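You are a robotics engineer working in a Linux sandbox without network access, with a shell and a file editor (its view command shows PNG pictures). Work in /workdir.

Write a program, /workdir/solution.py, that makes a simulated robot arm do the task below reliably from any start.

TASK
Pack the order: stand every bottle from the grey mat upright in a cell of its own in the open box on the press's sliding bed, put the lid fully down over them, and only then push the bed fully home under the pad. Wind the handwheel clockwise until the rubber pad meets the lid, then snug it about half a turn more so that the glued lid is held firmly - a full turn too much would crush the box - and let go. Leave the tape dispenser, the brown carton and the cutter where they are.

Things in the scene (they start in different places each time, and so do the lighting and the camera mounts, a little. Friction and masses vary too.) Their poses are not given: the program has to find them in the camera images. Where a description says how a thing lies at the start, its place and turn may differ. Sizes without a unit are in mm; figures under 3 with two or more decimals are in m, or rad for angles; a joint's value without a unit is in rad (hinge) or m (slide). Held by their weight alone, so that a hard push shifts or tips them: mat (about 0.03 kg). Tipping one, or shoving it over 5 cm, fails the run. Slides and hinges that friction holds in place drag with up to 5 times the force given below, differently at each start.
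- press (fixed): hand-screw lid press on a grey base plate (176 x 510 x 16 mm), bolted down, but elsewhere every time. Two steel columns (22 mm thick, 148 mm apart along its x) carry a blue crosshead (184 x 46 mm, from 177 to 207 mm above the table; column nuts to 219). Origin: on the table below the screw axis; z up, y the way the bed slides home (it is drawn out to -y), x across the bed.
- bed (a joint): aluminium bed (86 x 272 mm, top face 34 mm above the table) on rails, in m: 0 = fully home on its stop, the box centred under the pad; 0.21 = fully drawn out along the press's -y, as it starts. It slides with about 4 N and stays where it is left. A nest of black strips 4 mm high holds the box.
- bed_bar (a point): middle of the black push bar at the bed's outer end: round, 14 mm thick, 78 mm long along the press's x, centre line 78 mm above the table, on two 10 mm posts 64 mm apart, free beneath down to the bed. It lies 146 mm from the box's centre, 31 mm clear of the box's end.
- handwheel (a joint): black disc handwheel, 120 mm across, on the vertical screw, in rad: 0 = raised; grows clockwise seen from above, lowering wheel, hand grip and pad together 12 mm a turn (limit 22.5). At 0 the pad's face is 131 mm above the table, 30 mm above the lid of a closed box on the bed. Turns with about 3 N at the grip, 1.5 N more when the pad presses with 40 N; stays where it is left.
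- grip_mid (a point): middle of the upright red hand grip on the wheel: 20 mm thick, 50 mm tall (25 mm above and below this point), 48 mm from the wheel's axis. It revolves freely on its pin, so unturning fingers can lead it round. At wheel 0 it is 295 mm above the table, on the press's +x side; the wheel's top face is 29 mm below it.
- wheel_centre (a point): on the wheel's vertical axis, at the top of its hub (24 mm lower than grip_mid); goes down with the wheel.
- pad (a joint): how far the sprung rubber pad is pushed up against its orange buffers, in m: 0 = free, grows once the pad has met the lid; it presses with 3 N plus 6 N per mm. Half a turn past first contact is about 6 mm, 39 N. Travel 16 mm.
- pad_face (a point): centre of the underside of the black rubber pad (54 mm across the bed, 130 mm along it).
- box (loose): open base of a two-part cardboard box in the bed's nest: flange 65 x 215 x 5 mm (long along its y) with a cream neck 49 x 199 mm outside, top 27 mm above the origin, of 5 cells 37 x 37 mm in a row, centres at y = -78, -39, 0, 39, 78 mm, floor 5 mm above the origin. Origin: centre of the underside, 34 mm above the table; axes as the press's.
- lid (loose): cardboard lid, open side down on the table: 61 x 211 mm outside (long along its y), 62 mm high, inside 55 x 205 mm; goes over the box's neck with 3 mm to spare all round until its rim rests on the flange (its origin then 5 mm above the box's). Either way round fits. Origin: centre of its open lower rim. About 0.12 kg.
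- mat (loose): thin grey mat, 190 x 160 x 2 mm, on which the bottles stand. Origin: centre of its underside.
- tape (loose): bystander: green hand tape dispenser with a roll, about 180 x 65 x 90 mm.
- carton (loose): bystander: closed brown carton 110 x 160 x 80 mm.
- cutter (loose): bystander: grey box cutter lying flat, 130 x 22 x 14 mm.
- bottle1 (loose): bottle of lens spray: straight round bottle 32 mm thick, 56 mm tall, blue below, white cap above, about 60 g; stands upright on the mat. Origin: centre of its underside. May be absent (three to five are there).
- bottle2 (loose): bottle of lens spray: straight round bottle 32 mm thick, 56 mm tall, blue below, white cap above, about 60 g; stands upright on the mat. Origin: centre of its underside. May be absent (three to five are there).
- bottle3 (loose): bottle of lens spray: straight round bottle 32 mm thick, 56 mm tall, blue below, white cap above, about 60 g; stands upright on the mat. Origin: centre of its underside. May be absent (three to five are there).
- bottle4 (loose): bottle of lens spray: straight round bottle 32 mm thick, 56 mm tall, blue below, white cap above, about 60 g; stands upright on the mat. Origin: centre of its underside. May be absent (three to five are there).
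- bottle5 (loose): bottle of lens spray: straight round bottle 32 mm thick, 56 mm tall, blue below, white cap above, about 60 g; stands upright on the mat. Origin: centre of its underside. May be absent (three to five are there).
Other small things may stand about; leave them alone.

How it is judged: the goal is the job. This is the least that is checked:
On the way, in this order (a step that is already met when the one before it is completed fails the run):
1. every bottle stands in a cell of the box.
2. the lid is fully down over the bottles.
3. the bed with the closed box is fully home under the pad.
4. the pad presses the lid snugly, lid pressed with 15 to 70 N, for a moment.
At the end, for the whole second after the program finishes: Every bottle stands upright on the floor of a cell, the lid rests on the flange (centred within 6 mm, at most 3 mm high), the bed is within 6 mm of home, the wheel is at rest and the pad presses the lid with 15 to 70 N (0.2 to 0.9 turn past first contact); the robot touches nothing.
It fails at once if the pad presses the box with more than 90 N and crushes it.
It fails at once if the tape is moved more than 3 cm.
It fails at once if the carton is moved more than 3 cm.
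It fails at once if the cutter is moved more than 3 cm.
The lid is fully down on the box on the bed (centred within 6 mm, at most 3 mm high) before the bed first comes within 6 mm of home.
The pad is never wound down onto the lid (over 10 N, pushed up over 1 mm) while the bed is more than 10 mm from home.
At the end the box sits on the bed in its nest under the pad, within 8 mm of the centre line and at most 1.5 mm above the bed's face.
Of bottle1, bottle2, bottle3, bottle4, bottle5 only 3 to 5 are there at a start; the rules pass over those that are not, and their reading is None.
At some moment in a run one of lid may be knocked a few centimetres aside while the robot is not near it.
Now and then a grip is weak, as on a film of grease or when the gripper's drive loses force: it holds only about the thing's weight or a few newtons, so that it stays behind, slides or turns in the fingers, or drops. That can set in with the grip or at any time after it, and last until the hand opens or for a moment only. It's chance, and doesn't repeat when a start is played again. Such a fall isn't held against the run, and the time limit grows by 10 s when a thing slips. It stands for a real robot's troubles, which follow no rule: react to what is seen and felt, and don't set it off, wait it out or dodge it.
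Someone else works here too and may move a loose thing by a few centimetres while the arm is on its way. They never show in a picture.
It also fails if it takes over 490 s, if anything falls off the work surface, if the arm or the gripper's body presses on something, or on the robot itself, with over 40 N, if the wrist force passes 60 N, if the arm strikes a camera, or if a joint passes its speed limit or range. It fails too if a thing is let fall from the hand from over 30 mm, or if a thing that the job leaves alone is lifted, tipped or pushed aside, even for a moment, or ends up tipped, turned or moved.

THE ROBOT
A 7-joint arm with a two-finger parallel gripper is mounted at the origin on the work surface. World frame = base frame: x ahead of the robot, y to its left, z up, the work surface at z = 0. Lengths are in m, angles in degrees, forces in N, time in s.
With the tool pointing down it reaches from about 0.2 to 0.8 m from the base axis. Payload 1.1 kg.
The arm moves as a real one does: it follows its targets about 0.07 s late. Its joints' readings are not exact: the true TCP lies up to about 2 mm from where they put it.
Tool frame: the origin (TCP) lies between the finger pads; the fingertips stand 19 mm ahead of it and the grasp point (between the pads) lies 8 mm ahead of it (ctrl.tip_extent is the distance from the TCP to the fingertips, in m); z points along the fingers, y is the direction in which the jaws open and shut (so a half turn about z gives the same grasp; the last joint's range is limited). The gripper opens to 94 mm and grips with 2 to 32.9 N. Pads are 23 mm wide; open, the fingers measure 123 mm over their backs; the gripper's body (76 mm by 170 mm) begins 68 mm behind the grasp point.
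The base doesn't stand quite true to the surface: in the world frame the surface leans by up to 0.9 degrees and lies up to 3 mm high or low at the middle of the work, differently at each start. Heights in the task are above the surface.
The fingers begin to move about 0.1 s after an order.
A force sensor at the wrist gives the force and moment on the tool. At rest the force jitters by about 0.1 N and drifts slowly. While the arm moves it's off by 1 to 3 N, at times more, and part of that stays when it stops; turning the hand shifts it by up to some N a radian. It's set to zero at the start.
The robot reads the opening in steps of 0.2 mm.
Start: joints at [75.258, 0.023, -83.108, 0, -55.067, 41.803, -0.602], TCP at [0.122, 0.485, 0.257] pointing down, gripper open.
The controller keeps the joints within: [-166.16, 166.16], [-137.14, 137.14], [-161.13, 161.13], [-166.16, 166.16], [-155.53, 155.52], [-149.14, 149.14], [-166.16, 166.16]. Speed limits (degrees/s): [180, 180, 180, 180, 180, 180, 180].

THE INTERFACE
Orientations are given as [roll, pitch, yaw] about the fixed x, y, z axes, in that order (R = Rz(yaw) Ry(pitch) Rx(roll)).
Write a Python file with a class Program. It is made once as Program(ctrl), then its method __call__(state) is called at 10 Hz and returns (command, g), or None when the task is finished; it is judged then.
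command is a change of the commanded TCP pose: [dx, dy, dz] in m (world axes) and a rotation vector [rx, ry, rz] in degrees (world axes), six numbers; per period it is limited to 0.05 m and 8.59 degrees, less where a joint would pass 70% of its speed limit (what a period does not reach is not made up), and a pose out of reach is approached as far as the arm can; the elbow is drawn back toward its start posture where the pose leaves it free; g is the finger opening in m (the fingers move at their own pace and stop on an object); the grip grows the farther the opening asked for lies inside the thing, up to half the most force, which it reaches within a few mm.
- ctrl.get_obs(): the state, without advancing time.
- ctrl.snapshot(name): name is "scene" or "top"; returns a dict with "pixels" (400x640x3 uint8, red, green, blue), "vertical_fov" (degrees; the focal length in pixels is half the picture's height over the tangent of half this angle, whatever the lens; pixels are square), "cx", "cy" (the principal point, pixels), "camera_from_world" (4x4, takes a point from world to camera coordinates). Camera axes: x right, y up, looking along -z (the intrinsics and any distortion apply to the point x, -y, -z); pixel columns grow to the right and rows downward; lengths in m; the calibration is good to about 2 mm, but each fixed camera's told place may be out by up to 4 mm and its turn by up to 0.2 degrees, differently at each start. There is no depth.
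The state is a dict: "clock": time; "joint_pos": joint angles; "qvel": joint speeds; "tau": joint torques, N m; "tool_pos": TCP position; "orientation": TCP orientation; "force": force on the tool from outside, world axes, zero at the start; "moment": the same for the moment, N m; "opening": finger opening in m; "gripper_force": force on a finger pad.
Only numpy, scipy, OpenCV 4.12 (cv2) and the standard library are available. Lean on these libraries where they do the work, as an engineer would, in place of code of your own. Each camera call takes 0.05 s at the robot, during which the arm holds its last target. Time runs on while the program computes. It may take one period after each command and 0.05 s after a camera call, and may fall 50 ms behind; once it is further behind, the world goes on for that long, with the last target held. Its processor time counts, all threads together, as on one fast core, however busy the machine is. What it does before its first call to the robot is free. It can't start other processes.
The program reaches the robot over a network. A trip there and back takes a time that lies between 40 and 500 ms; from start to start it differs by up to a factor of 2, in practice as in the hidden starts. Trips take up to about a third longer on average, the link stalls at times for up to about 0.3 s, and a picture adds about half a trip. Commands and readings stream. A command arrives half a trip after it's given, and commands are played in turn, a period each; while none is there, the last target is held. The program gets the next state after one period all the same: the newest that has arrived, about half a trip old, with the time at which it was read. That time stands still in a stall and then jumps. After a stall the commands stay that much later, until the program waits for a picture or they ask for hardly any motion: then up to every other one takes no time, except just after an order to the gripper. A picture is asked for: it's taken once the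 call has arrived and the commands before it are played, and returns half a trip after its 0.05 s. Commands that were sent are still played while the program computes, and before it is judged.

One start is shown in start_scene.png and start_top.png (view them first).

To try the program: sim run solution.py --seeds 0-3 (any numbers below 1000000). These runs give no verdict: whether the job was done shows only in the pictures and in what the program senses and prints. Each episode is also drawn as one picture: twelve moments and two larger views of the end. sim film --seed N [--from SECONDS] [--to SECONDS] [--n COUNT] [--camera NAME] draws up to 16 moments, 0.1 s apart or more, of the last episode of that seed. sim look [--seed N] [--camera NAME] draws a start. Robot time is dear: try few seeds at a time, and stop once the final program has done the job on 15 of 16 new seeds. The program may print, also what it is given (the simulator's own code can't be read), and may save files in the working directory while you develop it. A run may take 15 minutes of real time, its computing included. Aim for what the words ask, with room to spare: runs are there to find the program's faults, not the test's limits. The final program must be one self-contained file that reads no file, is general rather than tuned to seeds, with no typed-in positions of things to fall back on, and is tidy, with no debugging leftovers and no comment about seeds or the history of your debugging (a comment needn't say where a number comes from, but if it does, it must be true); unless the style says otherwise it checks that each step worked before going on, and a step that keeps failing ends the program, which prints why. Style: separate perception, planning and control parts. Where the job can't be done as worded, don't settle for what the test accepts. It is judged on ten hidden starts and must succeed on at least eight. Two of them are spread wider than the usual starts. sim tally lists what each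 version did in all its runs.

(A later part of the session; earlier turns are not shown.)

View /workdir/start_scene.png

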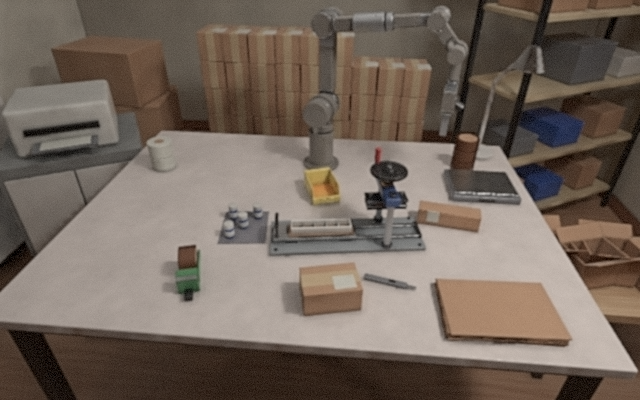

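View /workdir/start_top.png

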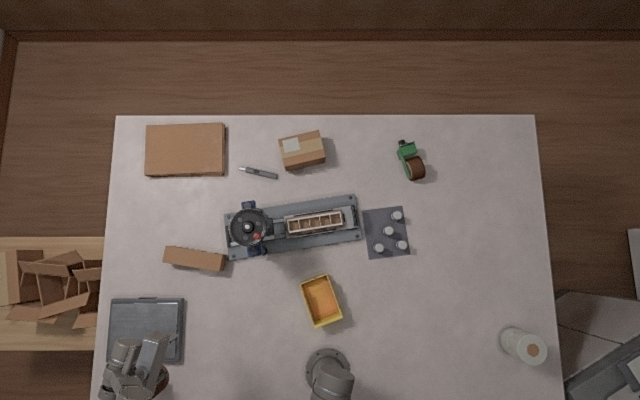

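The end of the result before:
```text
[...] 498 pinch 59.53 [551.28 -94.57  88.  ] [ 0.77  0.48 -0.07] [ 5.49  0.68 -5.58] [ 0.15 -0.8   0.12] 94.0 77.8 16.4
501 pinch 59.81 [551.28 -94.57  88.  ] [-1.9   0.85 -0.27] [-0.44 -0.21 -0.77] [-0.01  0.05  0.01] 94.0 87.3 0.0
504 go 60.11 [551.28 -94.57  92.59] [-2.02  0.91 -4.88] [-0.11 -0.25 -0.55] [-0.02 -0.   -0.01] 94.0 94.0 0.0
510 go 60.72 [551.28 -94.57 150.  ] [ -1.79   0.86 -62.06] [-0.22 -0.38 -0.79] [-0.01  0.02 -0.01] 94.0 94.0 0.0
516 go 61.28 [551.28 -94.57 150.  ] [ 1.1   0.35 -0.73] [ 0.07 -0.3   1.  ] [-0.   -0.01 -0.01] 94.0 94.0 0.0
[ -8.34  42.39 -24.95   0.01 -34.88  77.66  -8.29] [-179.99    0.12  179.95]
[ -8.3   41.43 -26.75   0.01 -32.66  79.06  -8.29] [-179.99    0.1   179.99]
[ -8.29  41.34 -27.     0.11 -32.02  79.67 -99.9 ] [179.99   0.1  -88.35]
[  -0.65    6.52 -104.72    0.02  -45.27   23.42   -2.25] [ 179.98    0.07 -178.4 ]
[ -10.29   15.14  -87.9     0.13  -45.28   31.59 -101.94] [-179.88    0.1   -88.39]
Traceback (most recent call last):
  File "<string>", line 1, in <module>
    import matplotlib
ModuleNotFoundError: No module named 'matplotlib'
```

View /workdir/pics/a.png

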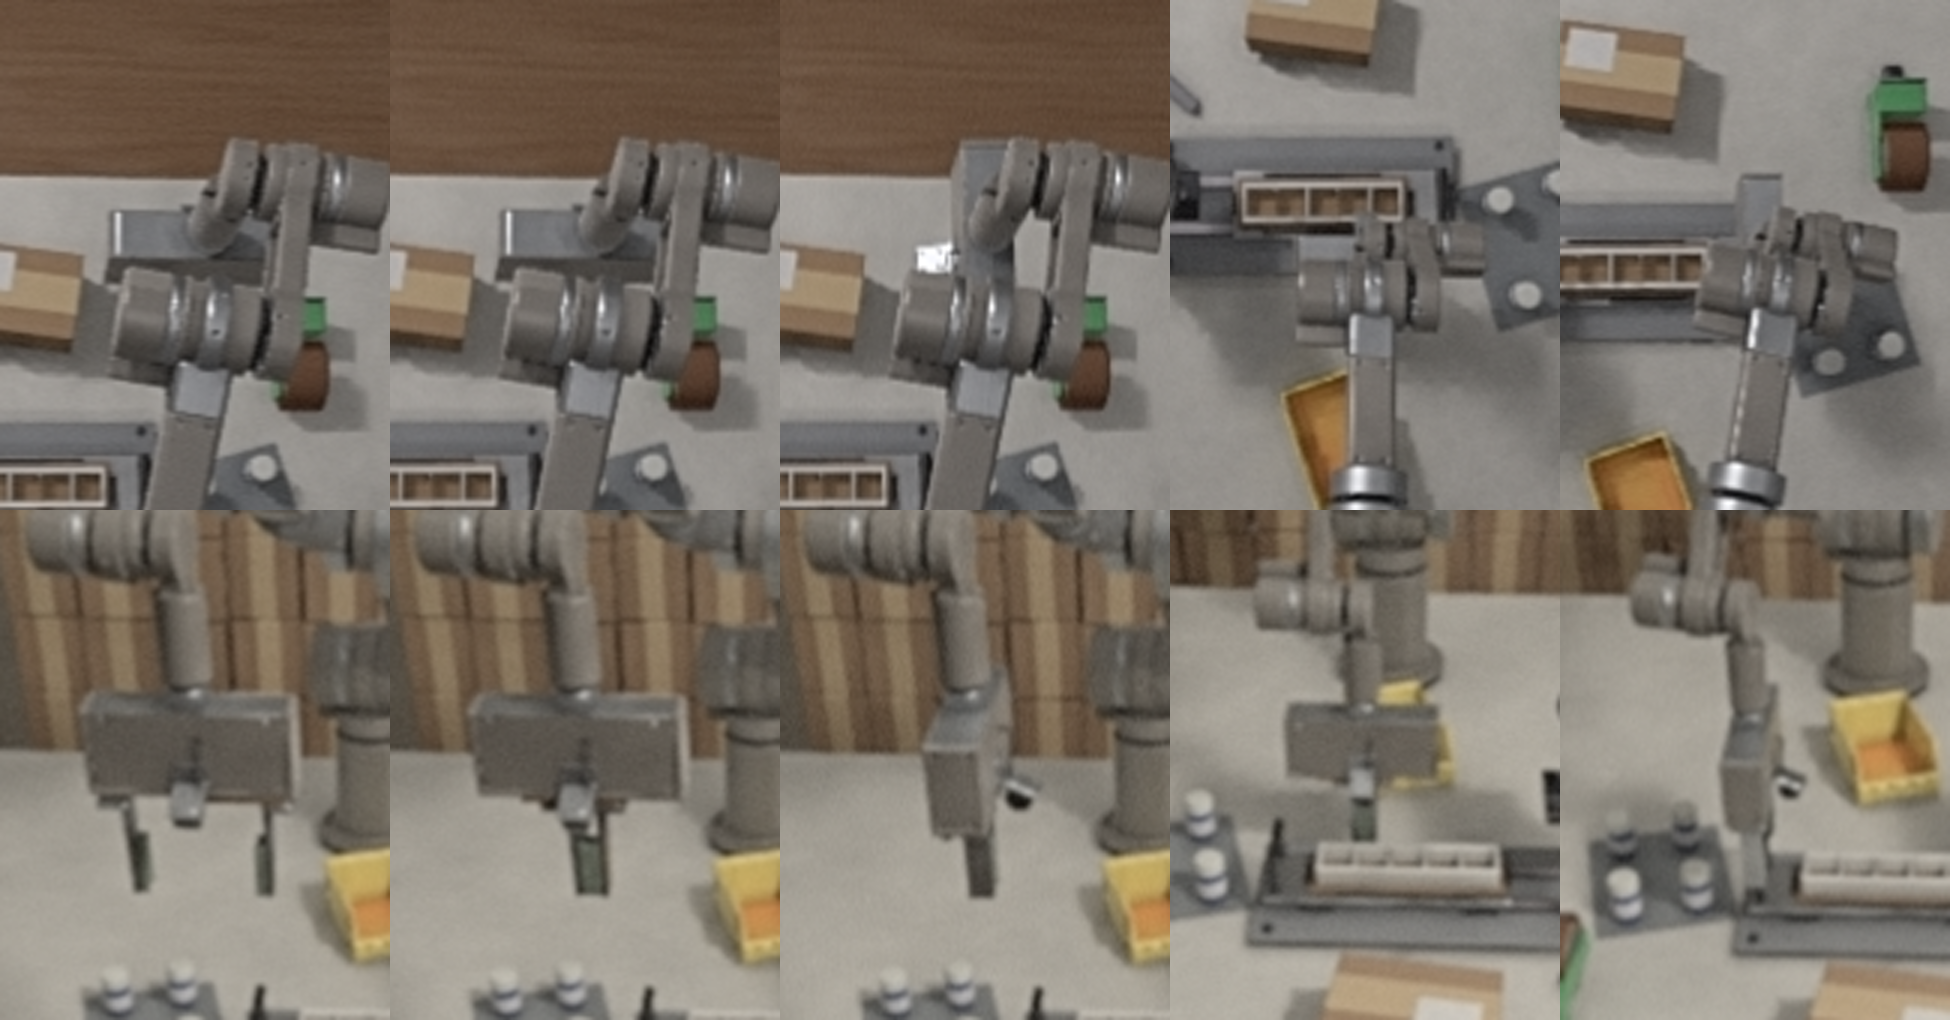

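```bash
cd /workdir; cat > dev/m4.py <<'E'
import pickle,time,sys
sys.path.insert(0,'dev')
from v import *
np.set_printoptions(precision=2,suppress=True,linewidth=200)
T=[];S=[];avg=[]
for i in range(20):
    d=pickle.load(open(f'data/s{i}.pkl','rb'));c=Cam(d['top']);s=Cam(d['scene'])
    st=.002;xs=np.arange(.15,.85,st);ys=np.arange(-.65,.65,st)
    o=cv2.GaussianBlur(np.log(np.maximum(c.samp(c.gray,grid(xs,ys,.058)),1)+10),(0,0),.8)
    v=[]
    for a in np.arange(16)*np.pi/8:
        u=np.array([np.cos(a),np.sin(a)]);v.append(ni.shift(o,-u*5,order=1)-ni.shift(o,-u*10.5,order=1))
    v=np.sort(v,0);sc=v[3:10].mean(0)
    pk=np.argwhere((sc==ni.maximum_filter(sc,15))&(sc>.1));pk=sorted(pk,key=lambda k:-sc[tuple(k)])
    print(i,[(round(float(sc[tuple(k)]),2),round(float(ys[k[1]]),2)) for k in pk[:8]])
    for k in pk[:3]:
        P=np.array([xs[k[0]],ys[k[1]],0]);g=np.arange(.04,-.04,-.0005);t=c.samp(c.img,grid(g,g,.058)+P);avg.append(t)
    T.append(t);S.append(cv2.resize(cv2.getRectSubPix(s.img,(32,32),tuple(s.proj(P+[0,0,.03]))),(160,160),interpolation=cv2.INTER_CUBIC))
T[-1]=np.mean(avg,0)
cv2.imwrite('pics/a.png',np.vstack([np.hstack(T[:10]),np.hstack(S[:10]),np.hstack(T[10:]),np.hstack(S[10:])])[...,::-1]*1.3)
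o=[]
for i in (1,2,11,12,16,18):
    d=pickle.load(open(f'data/s{i}.pkl','rb'));r=[]
    for n in('top','scene'):
        im=Cam(d[n]).img+5;w=np.log(im[...,0]/im[...,2]);r.append(np.clip(w*200+60,0,255)[100:400])
    o.append(np.hstack(r))
cv2.imwrite('pics/b.png',np.vstack(o))
E
python3 dev/m4.py
```

View /workdir/pics/a.png

View /workdir/pics/b.png

```text
0 [(2.48, 0.63), (2.14, -0.64), (2.09, 0.63), (2.0, -0.64), (0.67, 0.21), (0.62, -0.38), (0.62, -0.32), (0.59, -0.44)]
1 [(2.23, 0.63), (2.17, -0.64), (2.06, -0.64), (2.05, 0.64), (0.66, 0.33), (0.65, 0.3), (0.61, -0.36), (0.59, -0.41)]
2 [(2.1, -0.64), (2.03, 0.64), (2.02, 0.63), (2.01, -0.64), (0.73, 0.23), (0.71, -0.33), (0.69, -0.32), (0.68, -0.37)]
3 [(2.18, -0.64), (2.01, 0.63), (1.96, -0.64), (1.96, 0.64), (0.63, -0.3), (0.6, -0.34), (0.56, 0.25), (0.52, -0.34)]
4 [(2.33, 0.63), (2.09, -0.64), (2.03, 0.64), (1.97, -0.64), (0.74, 0.19), (0.63, -0.26), (0.58, -0.26), (0.58, -0.33)]
5 [(2.14, -0.64), (2.07, 0.64), (2.06, -0.64), (1.98, 0.64), (0.68, 0.3), (0.56, -0.17), (0.54, -0.24), (0.53, -0.2)]
6 [(2.15, -0.64), (2.03, 0.63), (1.99, -0.64), (1.97, 0.63), (0.48, -0.29), (0.47, -0.25), (0.47, -0.21), (0.47, 0.36)]
7 [(2.19, -0.64), (2.08, -0.64), (2.03, 0.63), (1.99, 0.64), (0.77, 0.2), (0.59, -0.41), (0.57, -0.4), (0.54, -0.34)]
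8 [(2.16, -0.64), (1.95, 0.64), (1.92, 0.63), (1.83, -0.64), (0.64, 0.29), (0.55, 0.35), (0.53, -0.31), (0.53, -0.32)]
9 [(2.39, 0.63), (2.12, -0.64), (2.06, 0.63), (2.0, -0.64), (0.72, 0.23), (0.49, -0.26), (0.49, -0.28), (0.47, -0.2)]
10 [(2.22, 0.63), (2.12, -0.64), (1.99, 0.63), (1.97, -0.64), (0.64, -0.28), (0.64, -0.31), (0.62, -0.23), (0.58, -0.25)]
11 [(2.23, -0.64), (2.11, -0.64), (1.99, 0.63), (1.98, 0.64), (0.69, 0.28), (0.65, -0.36), (0.63, -0.35), (0.63, -0.3)]
12 [(2.21, -0.64), (2.08, 0.64), (2.05, 0.63), (1.97, -0.64), (0.73, 0.25), (0.62, 0.21), (0.56, -0.32), (0.55, -0.24)]
13 [(2.14, 0.63), (2.11, -0.64), (2.02, 0.64), (1.98, -0.64), (0.51, -0.44), (0.5, 0.29), (0.5, -0.38), (0.5, -0.41)]
14 [(2.17, -0.64), (2.05, -0.64), (1.95, 0.64), (1.86, 0.64), (0.71, 0.2), (0.68, -0.28), (0.68, -0.31), (0.67, -0.23)]
15 [(2.23, -0.64), (2.13, -0.64), (1.98, 0.64), (1.97, 0.63), (0.55, -0.36), (0.54, -0.33), (0.53, -0.32), (0.53, -0.4)]
16 [(2.2, -0.64), (2.14, -0.64), (2.01, 0.63), (2.0, 0.64), (0.69, 0.2), (0.63, -0.36), (0.61, -0.35), (0.6, -0.4)]
17 [(2.34, 0.64), (2.11, -0.64), (2.01, 0.64), (1.98, -0.64), (0.51, -0.25), (0.48, -0.26), (0.48, -0.29), (0.44, -0.34)]
18 [(2.16, -0.64), (2.03, 0.63), (2.01, 0.64), (1.89, -0.64), (0.7, 0.08), (0.67, -0.43), (0.64, -0.42), (0.59, -0.35)]
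19 [(2.18, -0.64), (2.08, 0.63), (2.05, -0.64), (1.94, 0.64), (0.62, -0.3), (0.59, -0.28), (0.58, -0.36), (0.58, -0.24)]
[ WARN:0@3.740] global loadsave.cpp:1063 imwrite_ Unsupported depth image for selected encoder is fallbacked to CV_8U.
```

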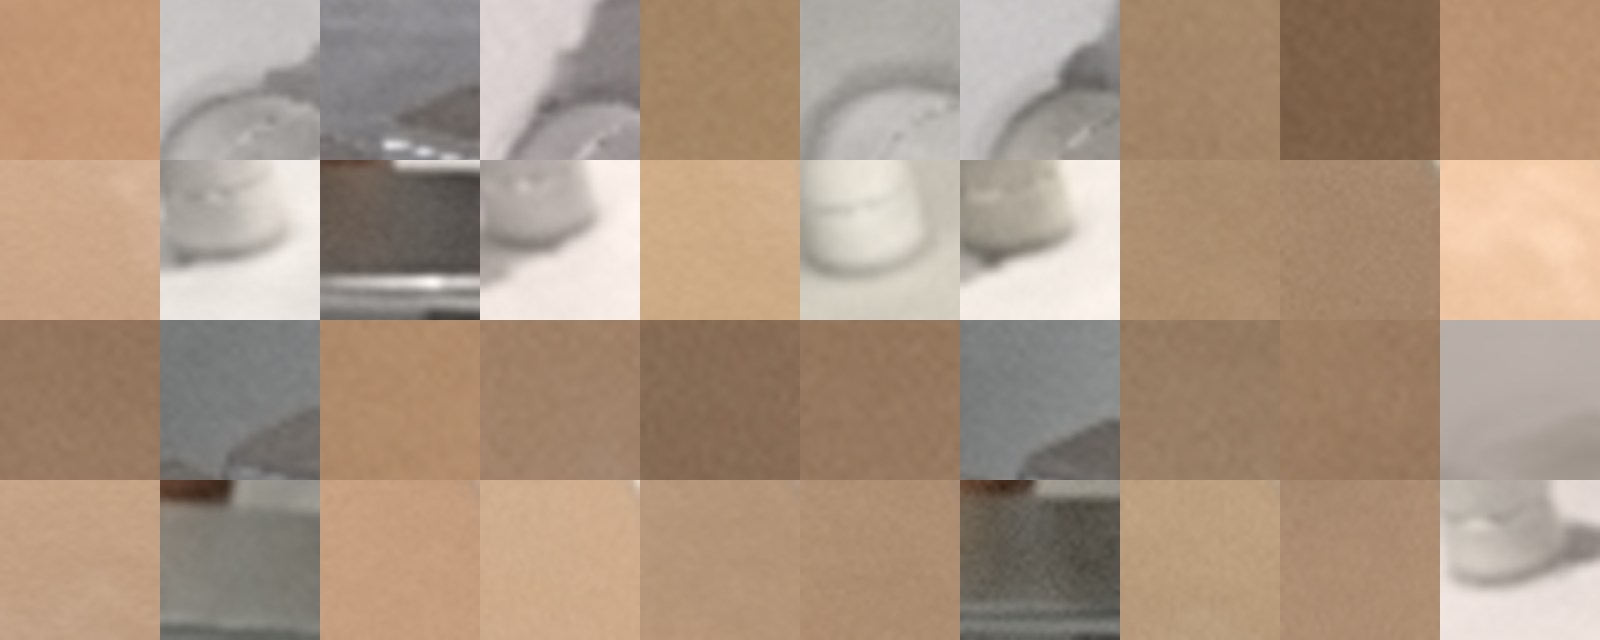

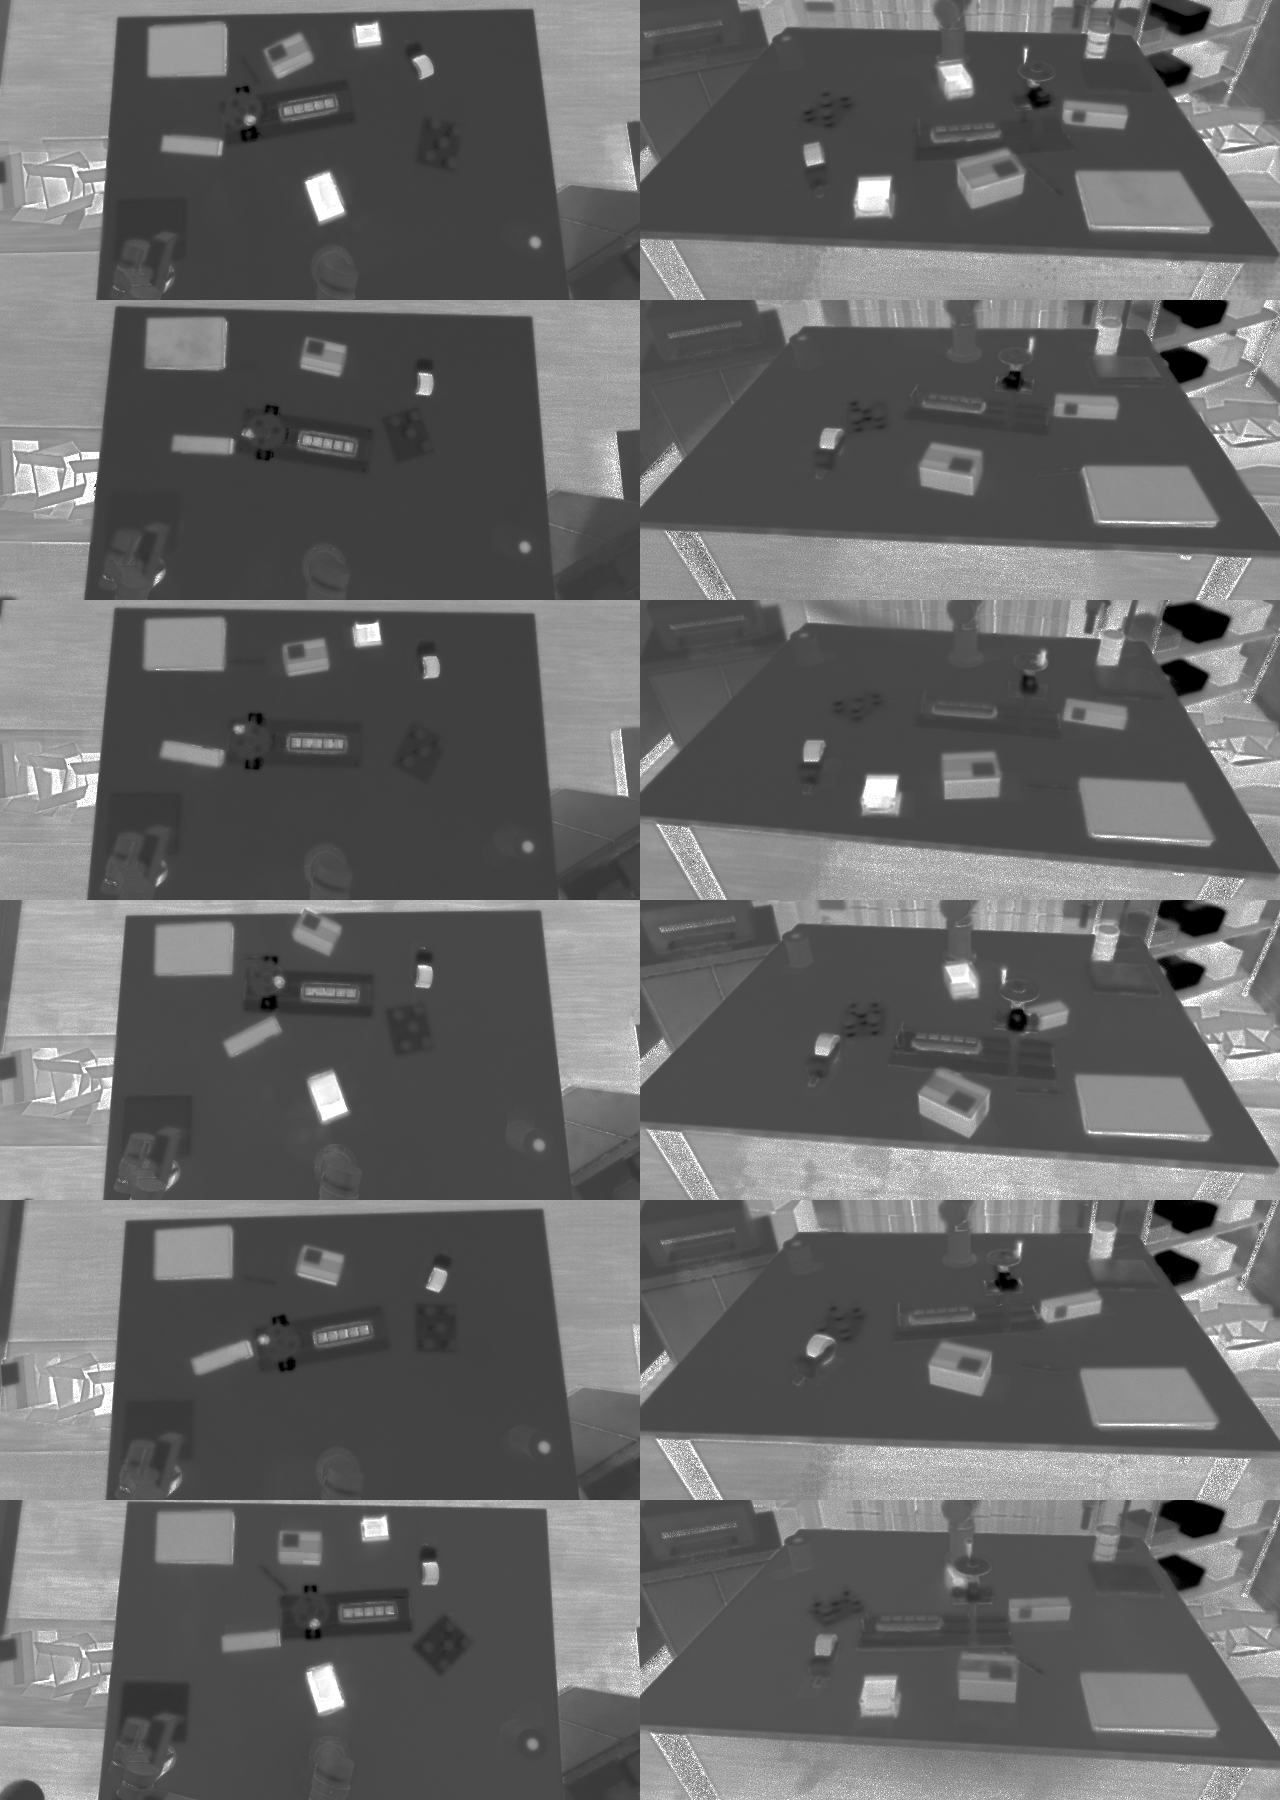

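```bash
cd /workdir; python3 - <<'E'
s=open('dev/m4.py').read()
s=s.replace("order=1)","order=1,mode='nearest')").replace("for k in pk[:3]:","for k in [k for k in pk if ys[k[1]]<-.15][:3]:")
s=s[:s.index("cv2.imwrite('pics/a.png'")]+'''
im=np.vstack([np.hstack(T[:10]),np.hstack(S[:10]),np.hstack(T[10:]),np.hstack(S[10:])])
w=np.log((im[...,0]+5)/(im[...,2]+5))*400+150
cv2.imwrite('pics/a.png',np.clip(np.vstack([im[...,::-1]*1.3,np.dstack([w]*3)]),0,255).astype(np.uint8))
'''
open('dev/m4.py','w').write(s)
E
python3 dev/m4.py
```

View /workdir/pics/a.png

```text
0 [(0.67, 0.21), (0.62, -0.38), (0.62, -0.32), (0.59, -0.44), (0.36, -0.15), (0.33, 0.08), (0.33, -0.07), (0.31, -0.14)]
1 [(0.66, 0.33), (0.65, 0.3), (0.61, -0.36), (0.59, -0.41), (0.55, -0.46), (0.55, -0.39), (0.47, -0.44), (0.44, -0.04)]
2 [(0.73, 0.23), (0.71, -0.33), (0.69, -0.32), (0.68, -0.37), (0.67, -0.26), (0.45, 0.29), (0.42, 0.16), (0.3, 0.29)]
3 [(0.63, -0.3), (0.6, -0.34), (0.56, 0.25), (0.52, -0.34), (0.37, 0.29), (0.36, -0.12), (0.36, 0.09), (0.34, -0.12)]
4 [(0.74, 0.19), (0.63, -0.26), (0.58, -0.26), (0.58, -0.33), (0.56, -0.35), (0.35, 0.1), (0.34, 0.25), (0.32, -0.12)]
5 [(0.68, 0.3), (0.56, -0.17), (0.54, -0.24), (0.53, -0.2), (0.52, -0.28), (0.43, -0.04), (0.42, -0.08), (0.36, 0.28)]
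6 [(0.48, -0.29), (0.47, -0.25), (0.47, -0.21), (0.47, 0.36), (0.42, 0.31), (0.36, -0.07), (0.27, 0.26), (0.23, 0.29)]
7 [(0.77, 0.2), (0.59, -0.41), (0.57, -0.4), (0.54, -0.34), (0.49, -0.47), (0.46, 0.15), (0.39, -0.04), (0.39, 0.13)]
8 [(0.64, 0.29), (0.55, 0.35), (0.53, -0.31), (0.53, -0.32), (0.53, -0.26), (0.41, 0.18), (0.36, 0.13), (0.35, 0.18)]
9 [(0.72, 0.23), (0.49, -0.26), (0.49, -0.28), (0.47, -0.2), (0.47, -0.27), (0.41, 0.18), (0.39, 0.26), (0.35, 0.18)]
10 [(0.64, -0.28), (0.64, -0.31), (0.62, -0.23), (0.58, -0.25), (0.46, -0.12), (0.4, 0.25), (0.37, 0.21), (0.31, -0.08)]
11 [(0.69, 0.28), (0.65, -0.36), (0.63, -0.35), (0.63, -0.3), (0.58, -0.42), (0.41, -0.09), (0.4, 0.13), (0.31, -0.34)]
12 [(0.73, 0.25), (0.62, 0.21), (0.56, -0.32), (0.55, -0.24), (0.55, -0.34), (0.54, -0.3), (0.51, -0.27), (0.3, -0.08)]
13 [(0.51, -0.44), (0.5, 0.29), (0.5, -0.38), (0.5, -0.41), (0.49, -0.46), (0.44, -0.49), (0.4, 0.34), (0.27, 0.29)]
14 [(0.71, 0.2), (0.68, -0.28), (0.68, -0.31), (0.67, -0.23), (0.65, -0.31), (0.64, -0.23), (0.51, 0.21), (0.38, 0.06)]
15 [(0.55, -0.36), (0.54, -0.33), (0.53, -0.32), (0.53, -0.4), (0.51, -0.39), (0.47, 0.21), (0.35, -0.35), (0.3, -0.15)]
16 [(0.69, 0.2), (0.63, -0.36), (0.61, -0.35), (0.6, -0.4), (0.58, -0.44), (0.51, -0.43), (0.41, 0.1), (0.33, 0.26)]
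17 [(0.51, -0.25), (0.48, -0.26), (0.48, -0.29), (0.44, -0.34), (0.44, 0.16), (0.37, 0.2), (0.24, -0.12), (0.24, 0.55)]
18 [(0.7, 0.08), (0.67, -0.43), (0.64, -0.42), (0.59, -0.35), (0.58, -0.41), (0.58, 0.07), (0.57, -0.49), (0.32, -0.25)]
19 [(0.62, -0.3), (0.59, -0.28), (0.58, -0.36), (0.58, -0.24), (0.58, -0.31), (0.48, 0.22), (0.4, 0.24), (0.36, 0.09)]
```

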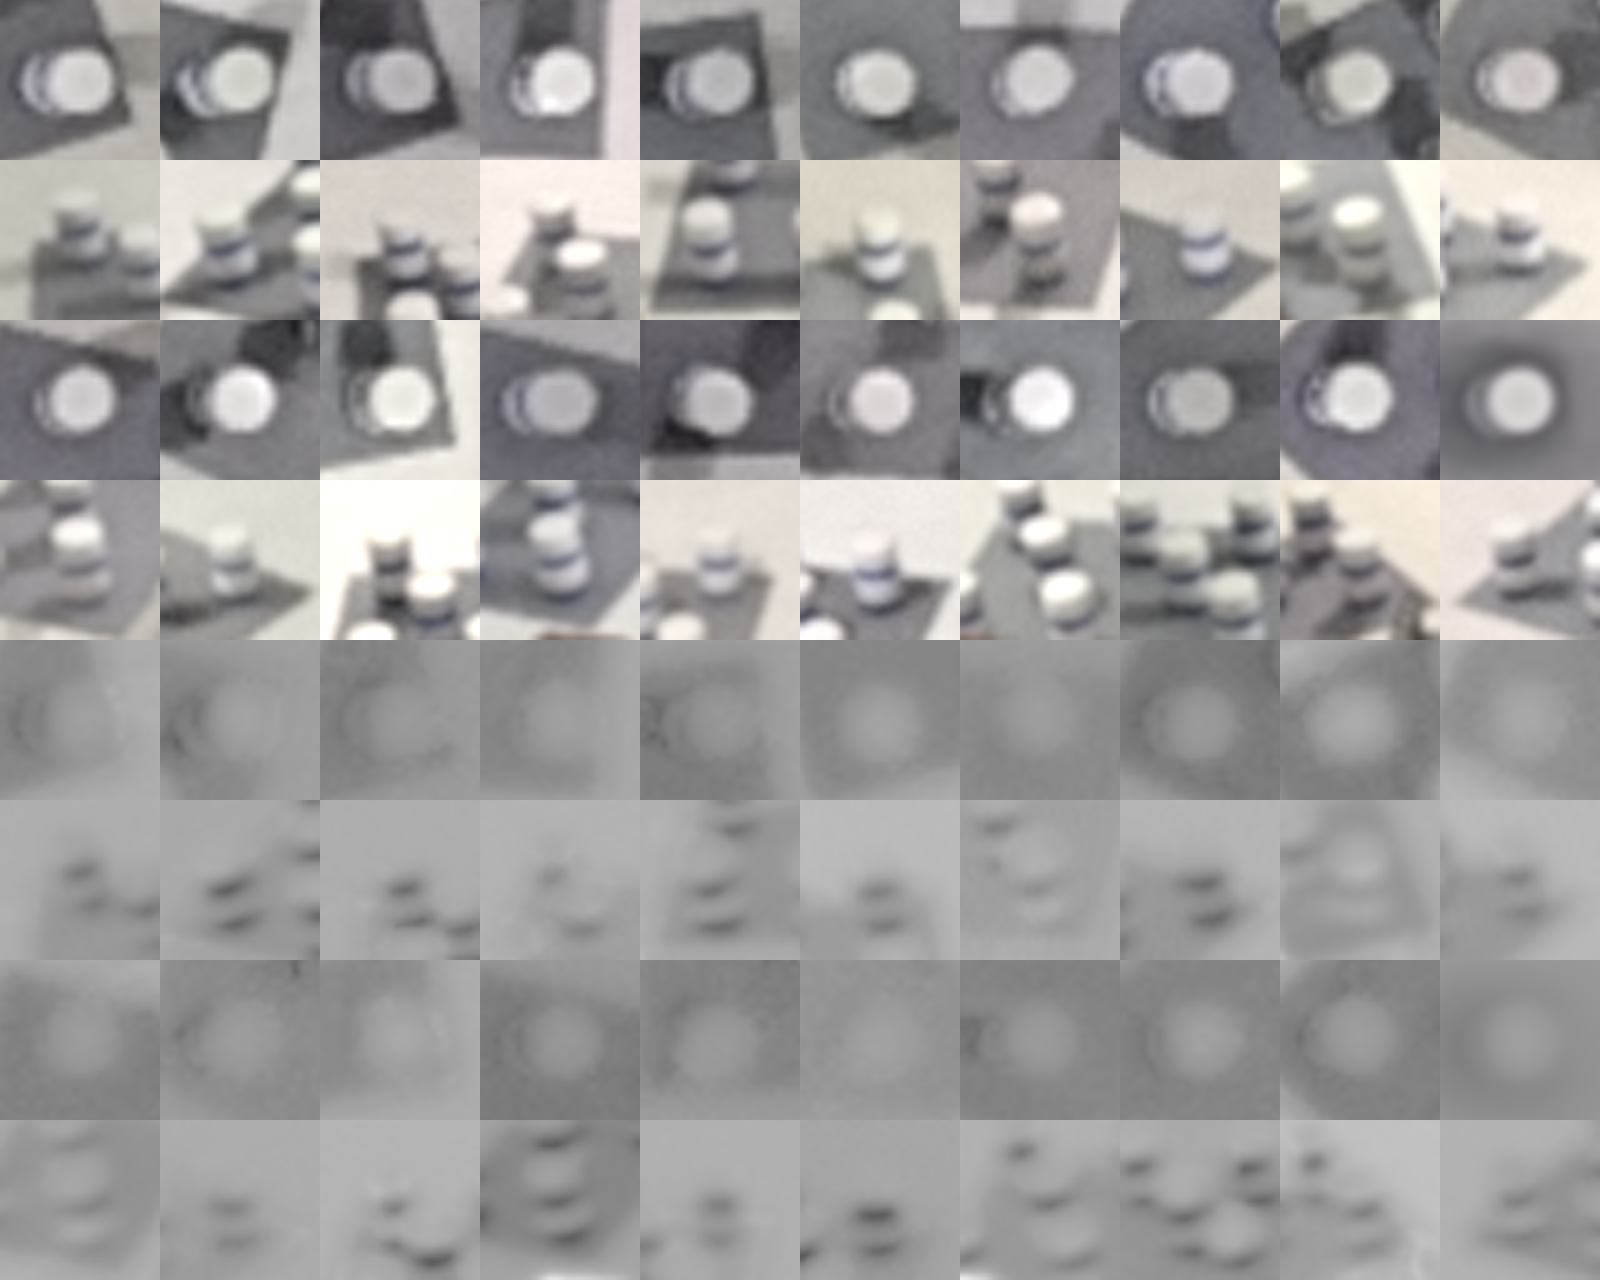

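```bash
cd /workdir; cat > dev/p2.py <<'E'
import pickle,sys
sys.path.insert(0,'dev')
from v import *
log,pics=pickle.load(open('data/e1.pkl','rb'))
o=[]
for k in (0,2,4):
    st,a,b=pics[k];c=Cam([b]);p=st['tool_pos'];az=np.arctan2(p[1],p[0]);t=np.array([-np.sin(az),np.cos(az),0])
    T,Z=np.meshgrid(np.arange(-.16,.12,.0005),np.arange(.45,-.05,-.0005))
    m=np.ascontiguousarray(np.clip(c.samp(c.img,p+T[...,None]*t+Z[...,None]*[0,0,1])*1.4,0,255).astype(np.uint8)[...,::-1])
    for z in range(0,450,50):cv2.line(m,(0,900-2*z),(560,900-2*z),(0,0,255));cv2.putText(m,str(z),(0,898-2*z),0,.5,(0,255,255))
    for y in range(-150,120,50):cv2.line(m,(320+2*y,0),(320+2*y,1000),(255,0,0) if y else (0,255,0))
    o.append(m)
cv2.imwrite('pics/a.png',np.hstack(o))
Q=np.radians([l[3]['joint_pos'] for l in log]);P=np.array([l[3]['tool_pos'] for l in log])
a1=Q[:,1];a2=a1-Q[:,2];a3=a2-Q[:,4];print(np.degrees(a3+Q[:,5])[::60])
z=np.hypot(P[:,0],P[:,1])*1j+P[:,2];A=np.c_[np.ones(len(z)),np.exp(1j*a1),np.exp(1j*a2),np.exp(1j*a3)]
x=np.linalg.lstsq(A,z,rcond=None)[0];print(x.round(3),abs(A@x-z).max(),np.degrees(a3)[::40].round(),np.degrees(a2)[::40].round())
E
python3 dev/p2.py
```

View /workdir/pics/a.png

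```text
[180.10462016 179.95115967 180.02534722 179.89228506 179.92793171
 179.92049298 180.41673596 180.05346262 180.03436213]
[-0.022+0.001j  0.322+0.001j  0.423-0.006j  0.125+0.007j] 0.00288958652746278 [138. 128. 101. 100. 154. 156. 156. 149. 151. 151. 148. 148. 148. 144.] [ 83.  64.  68.  68. 110. 110. 111.  99. 104. 104.  98. 103. 103.  96.]
```

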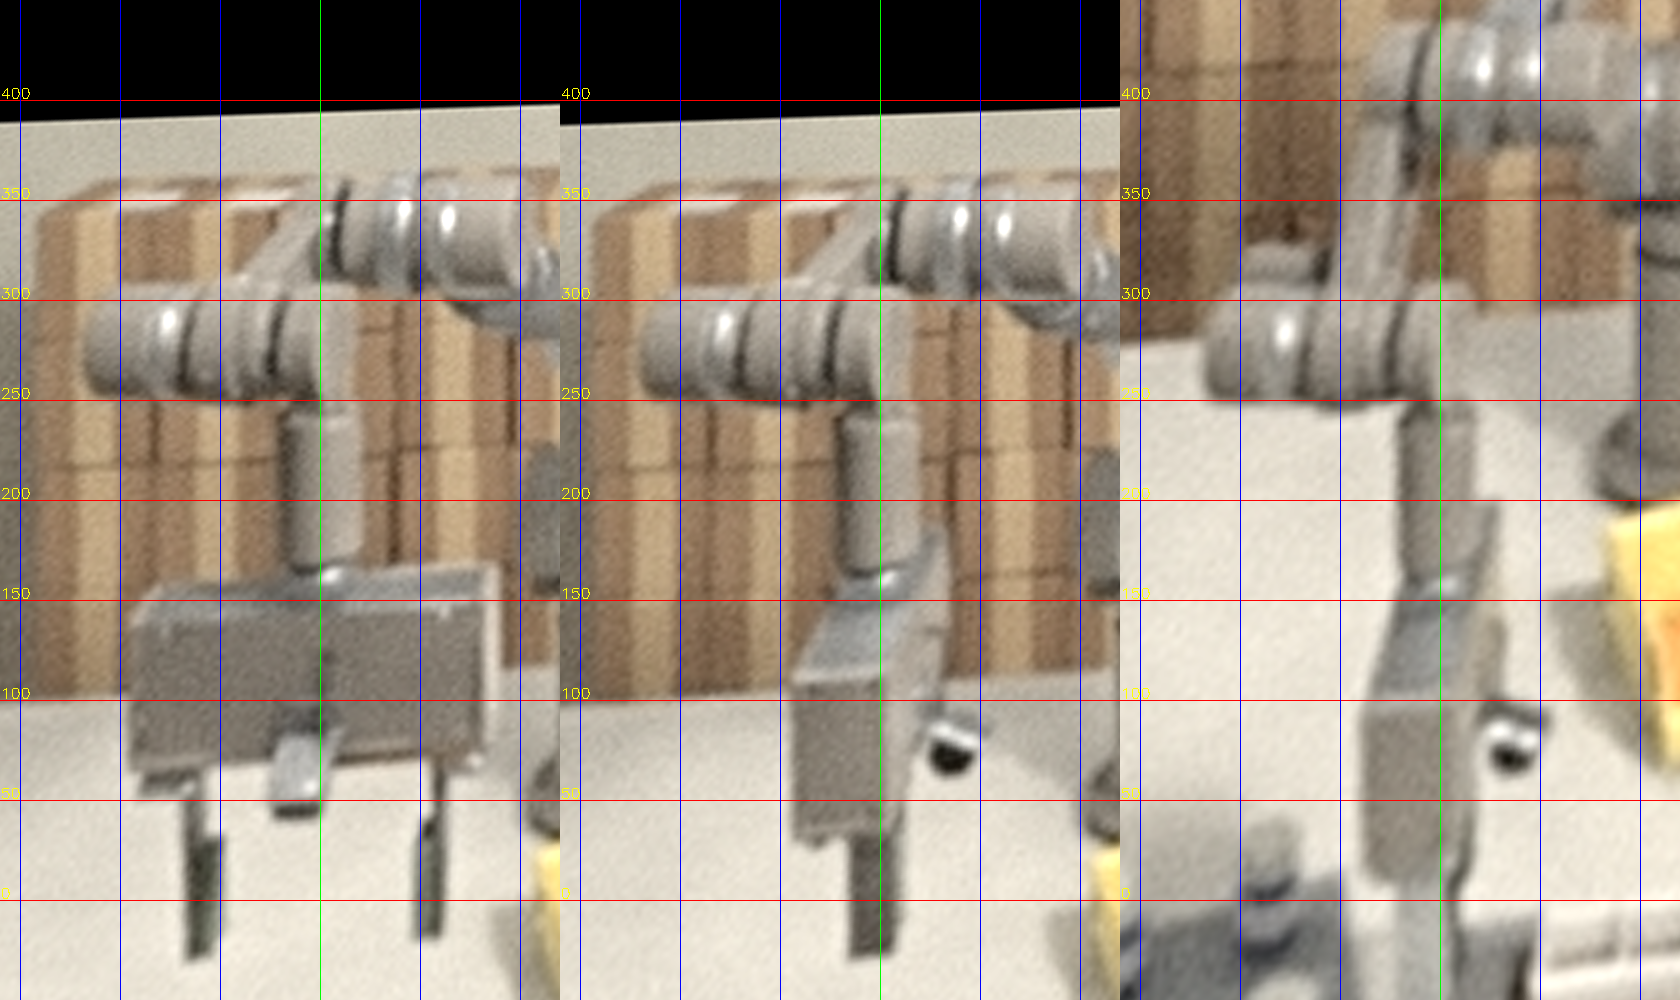

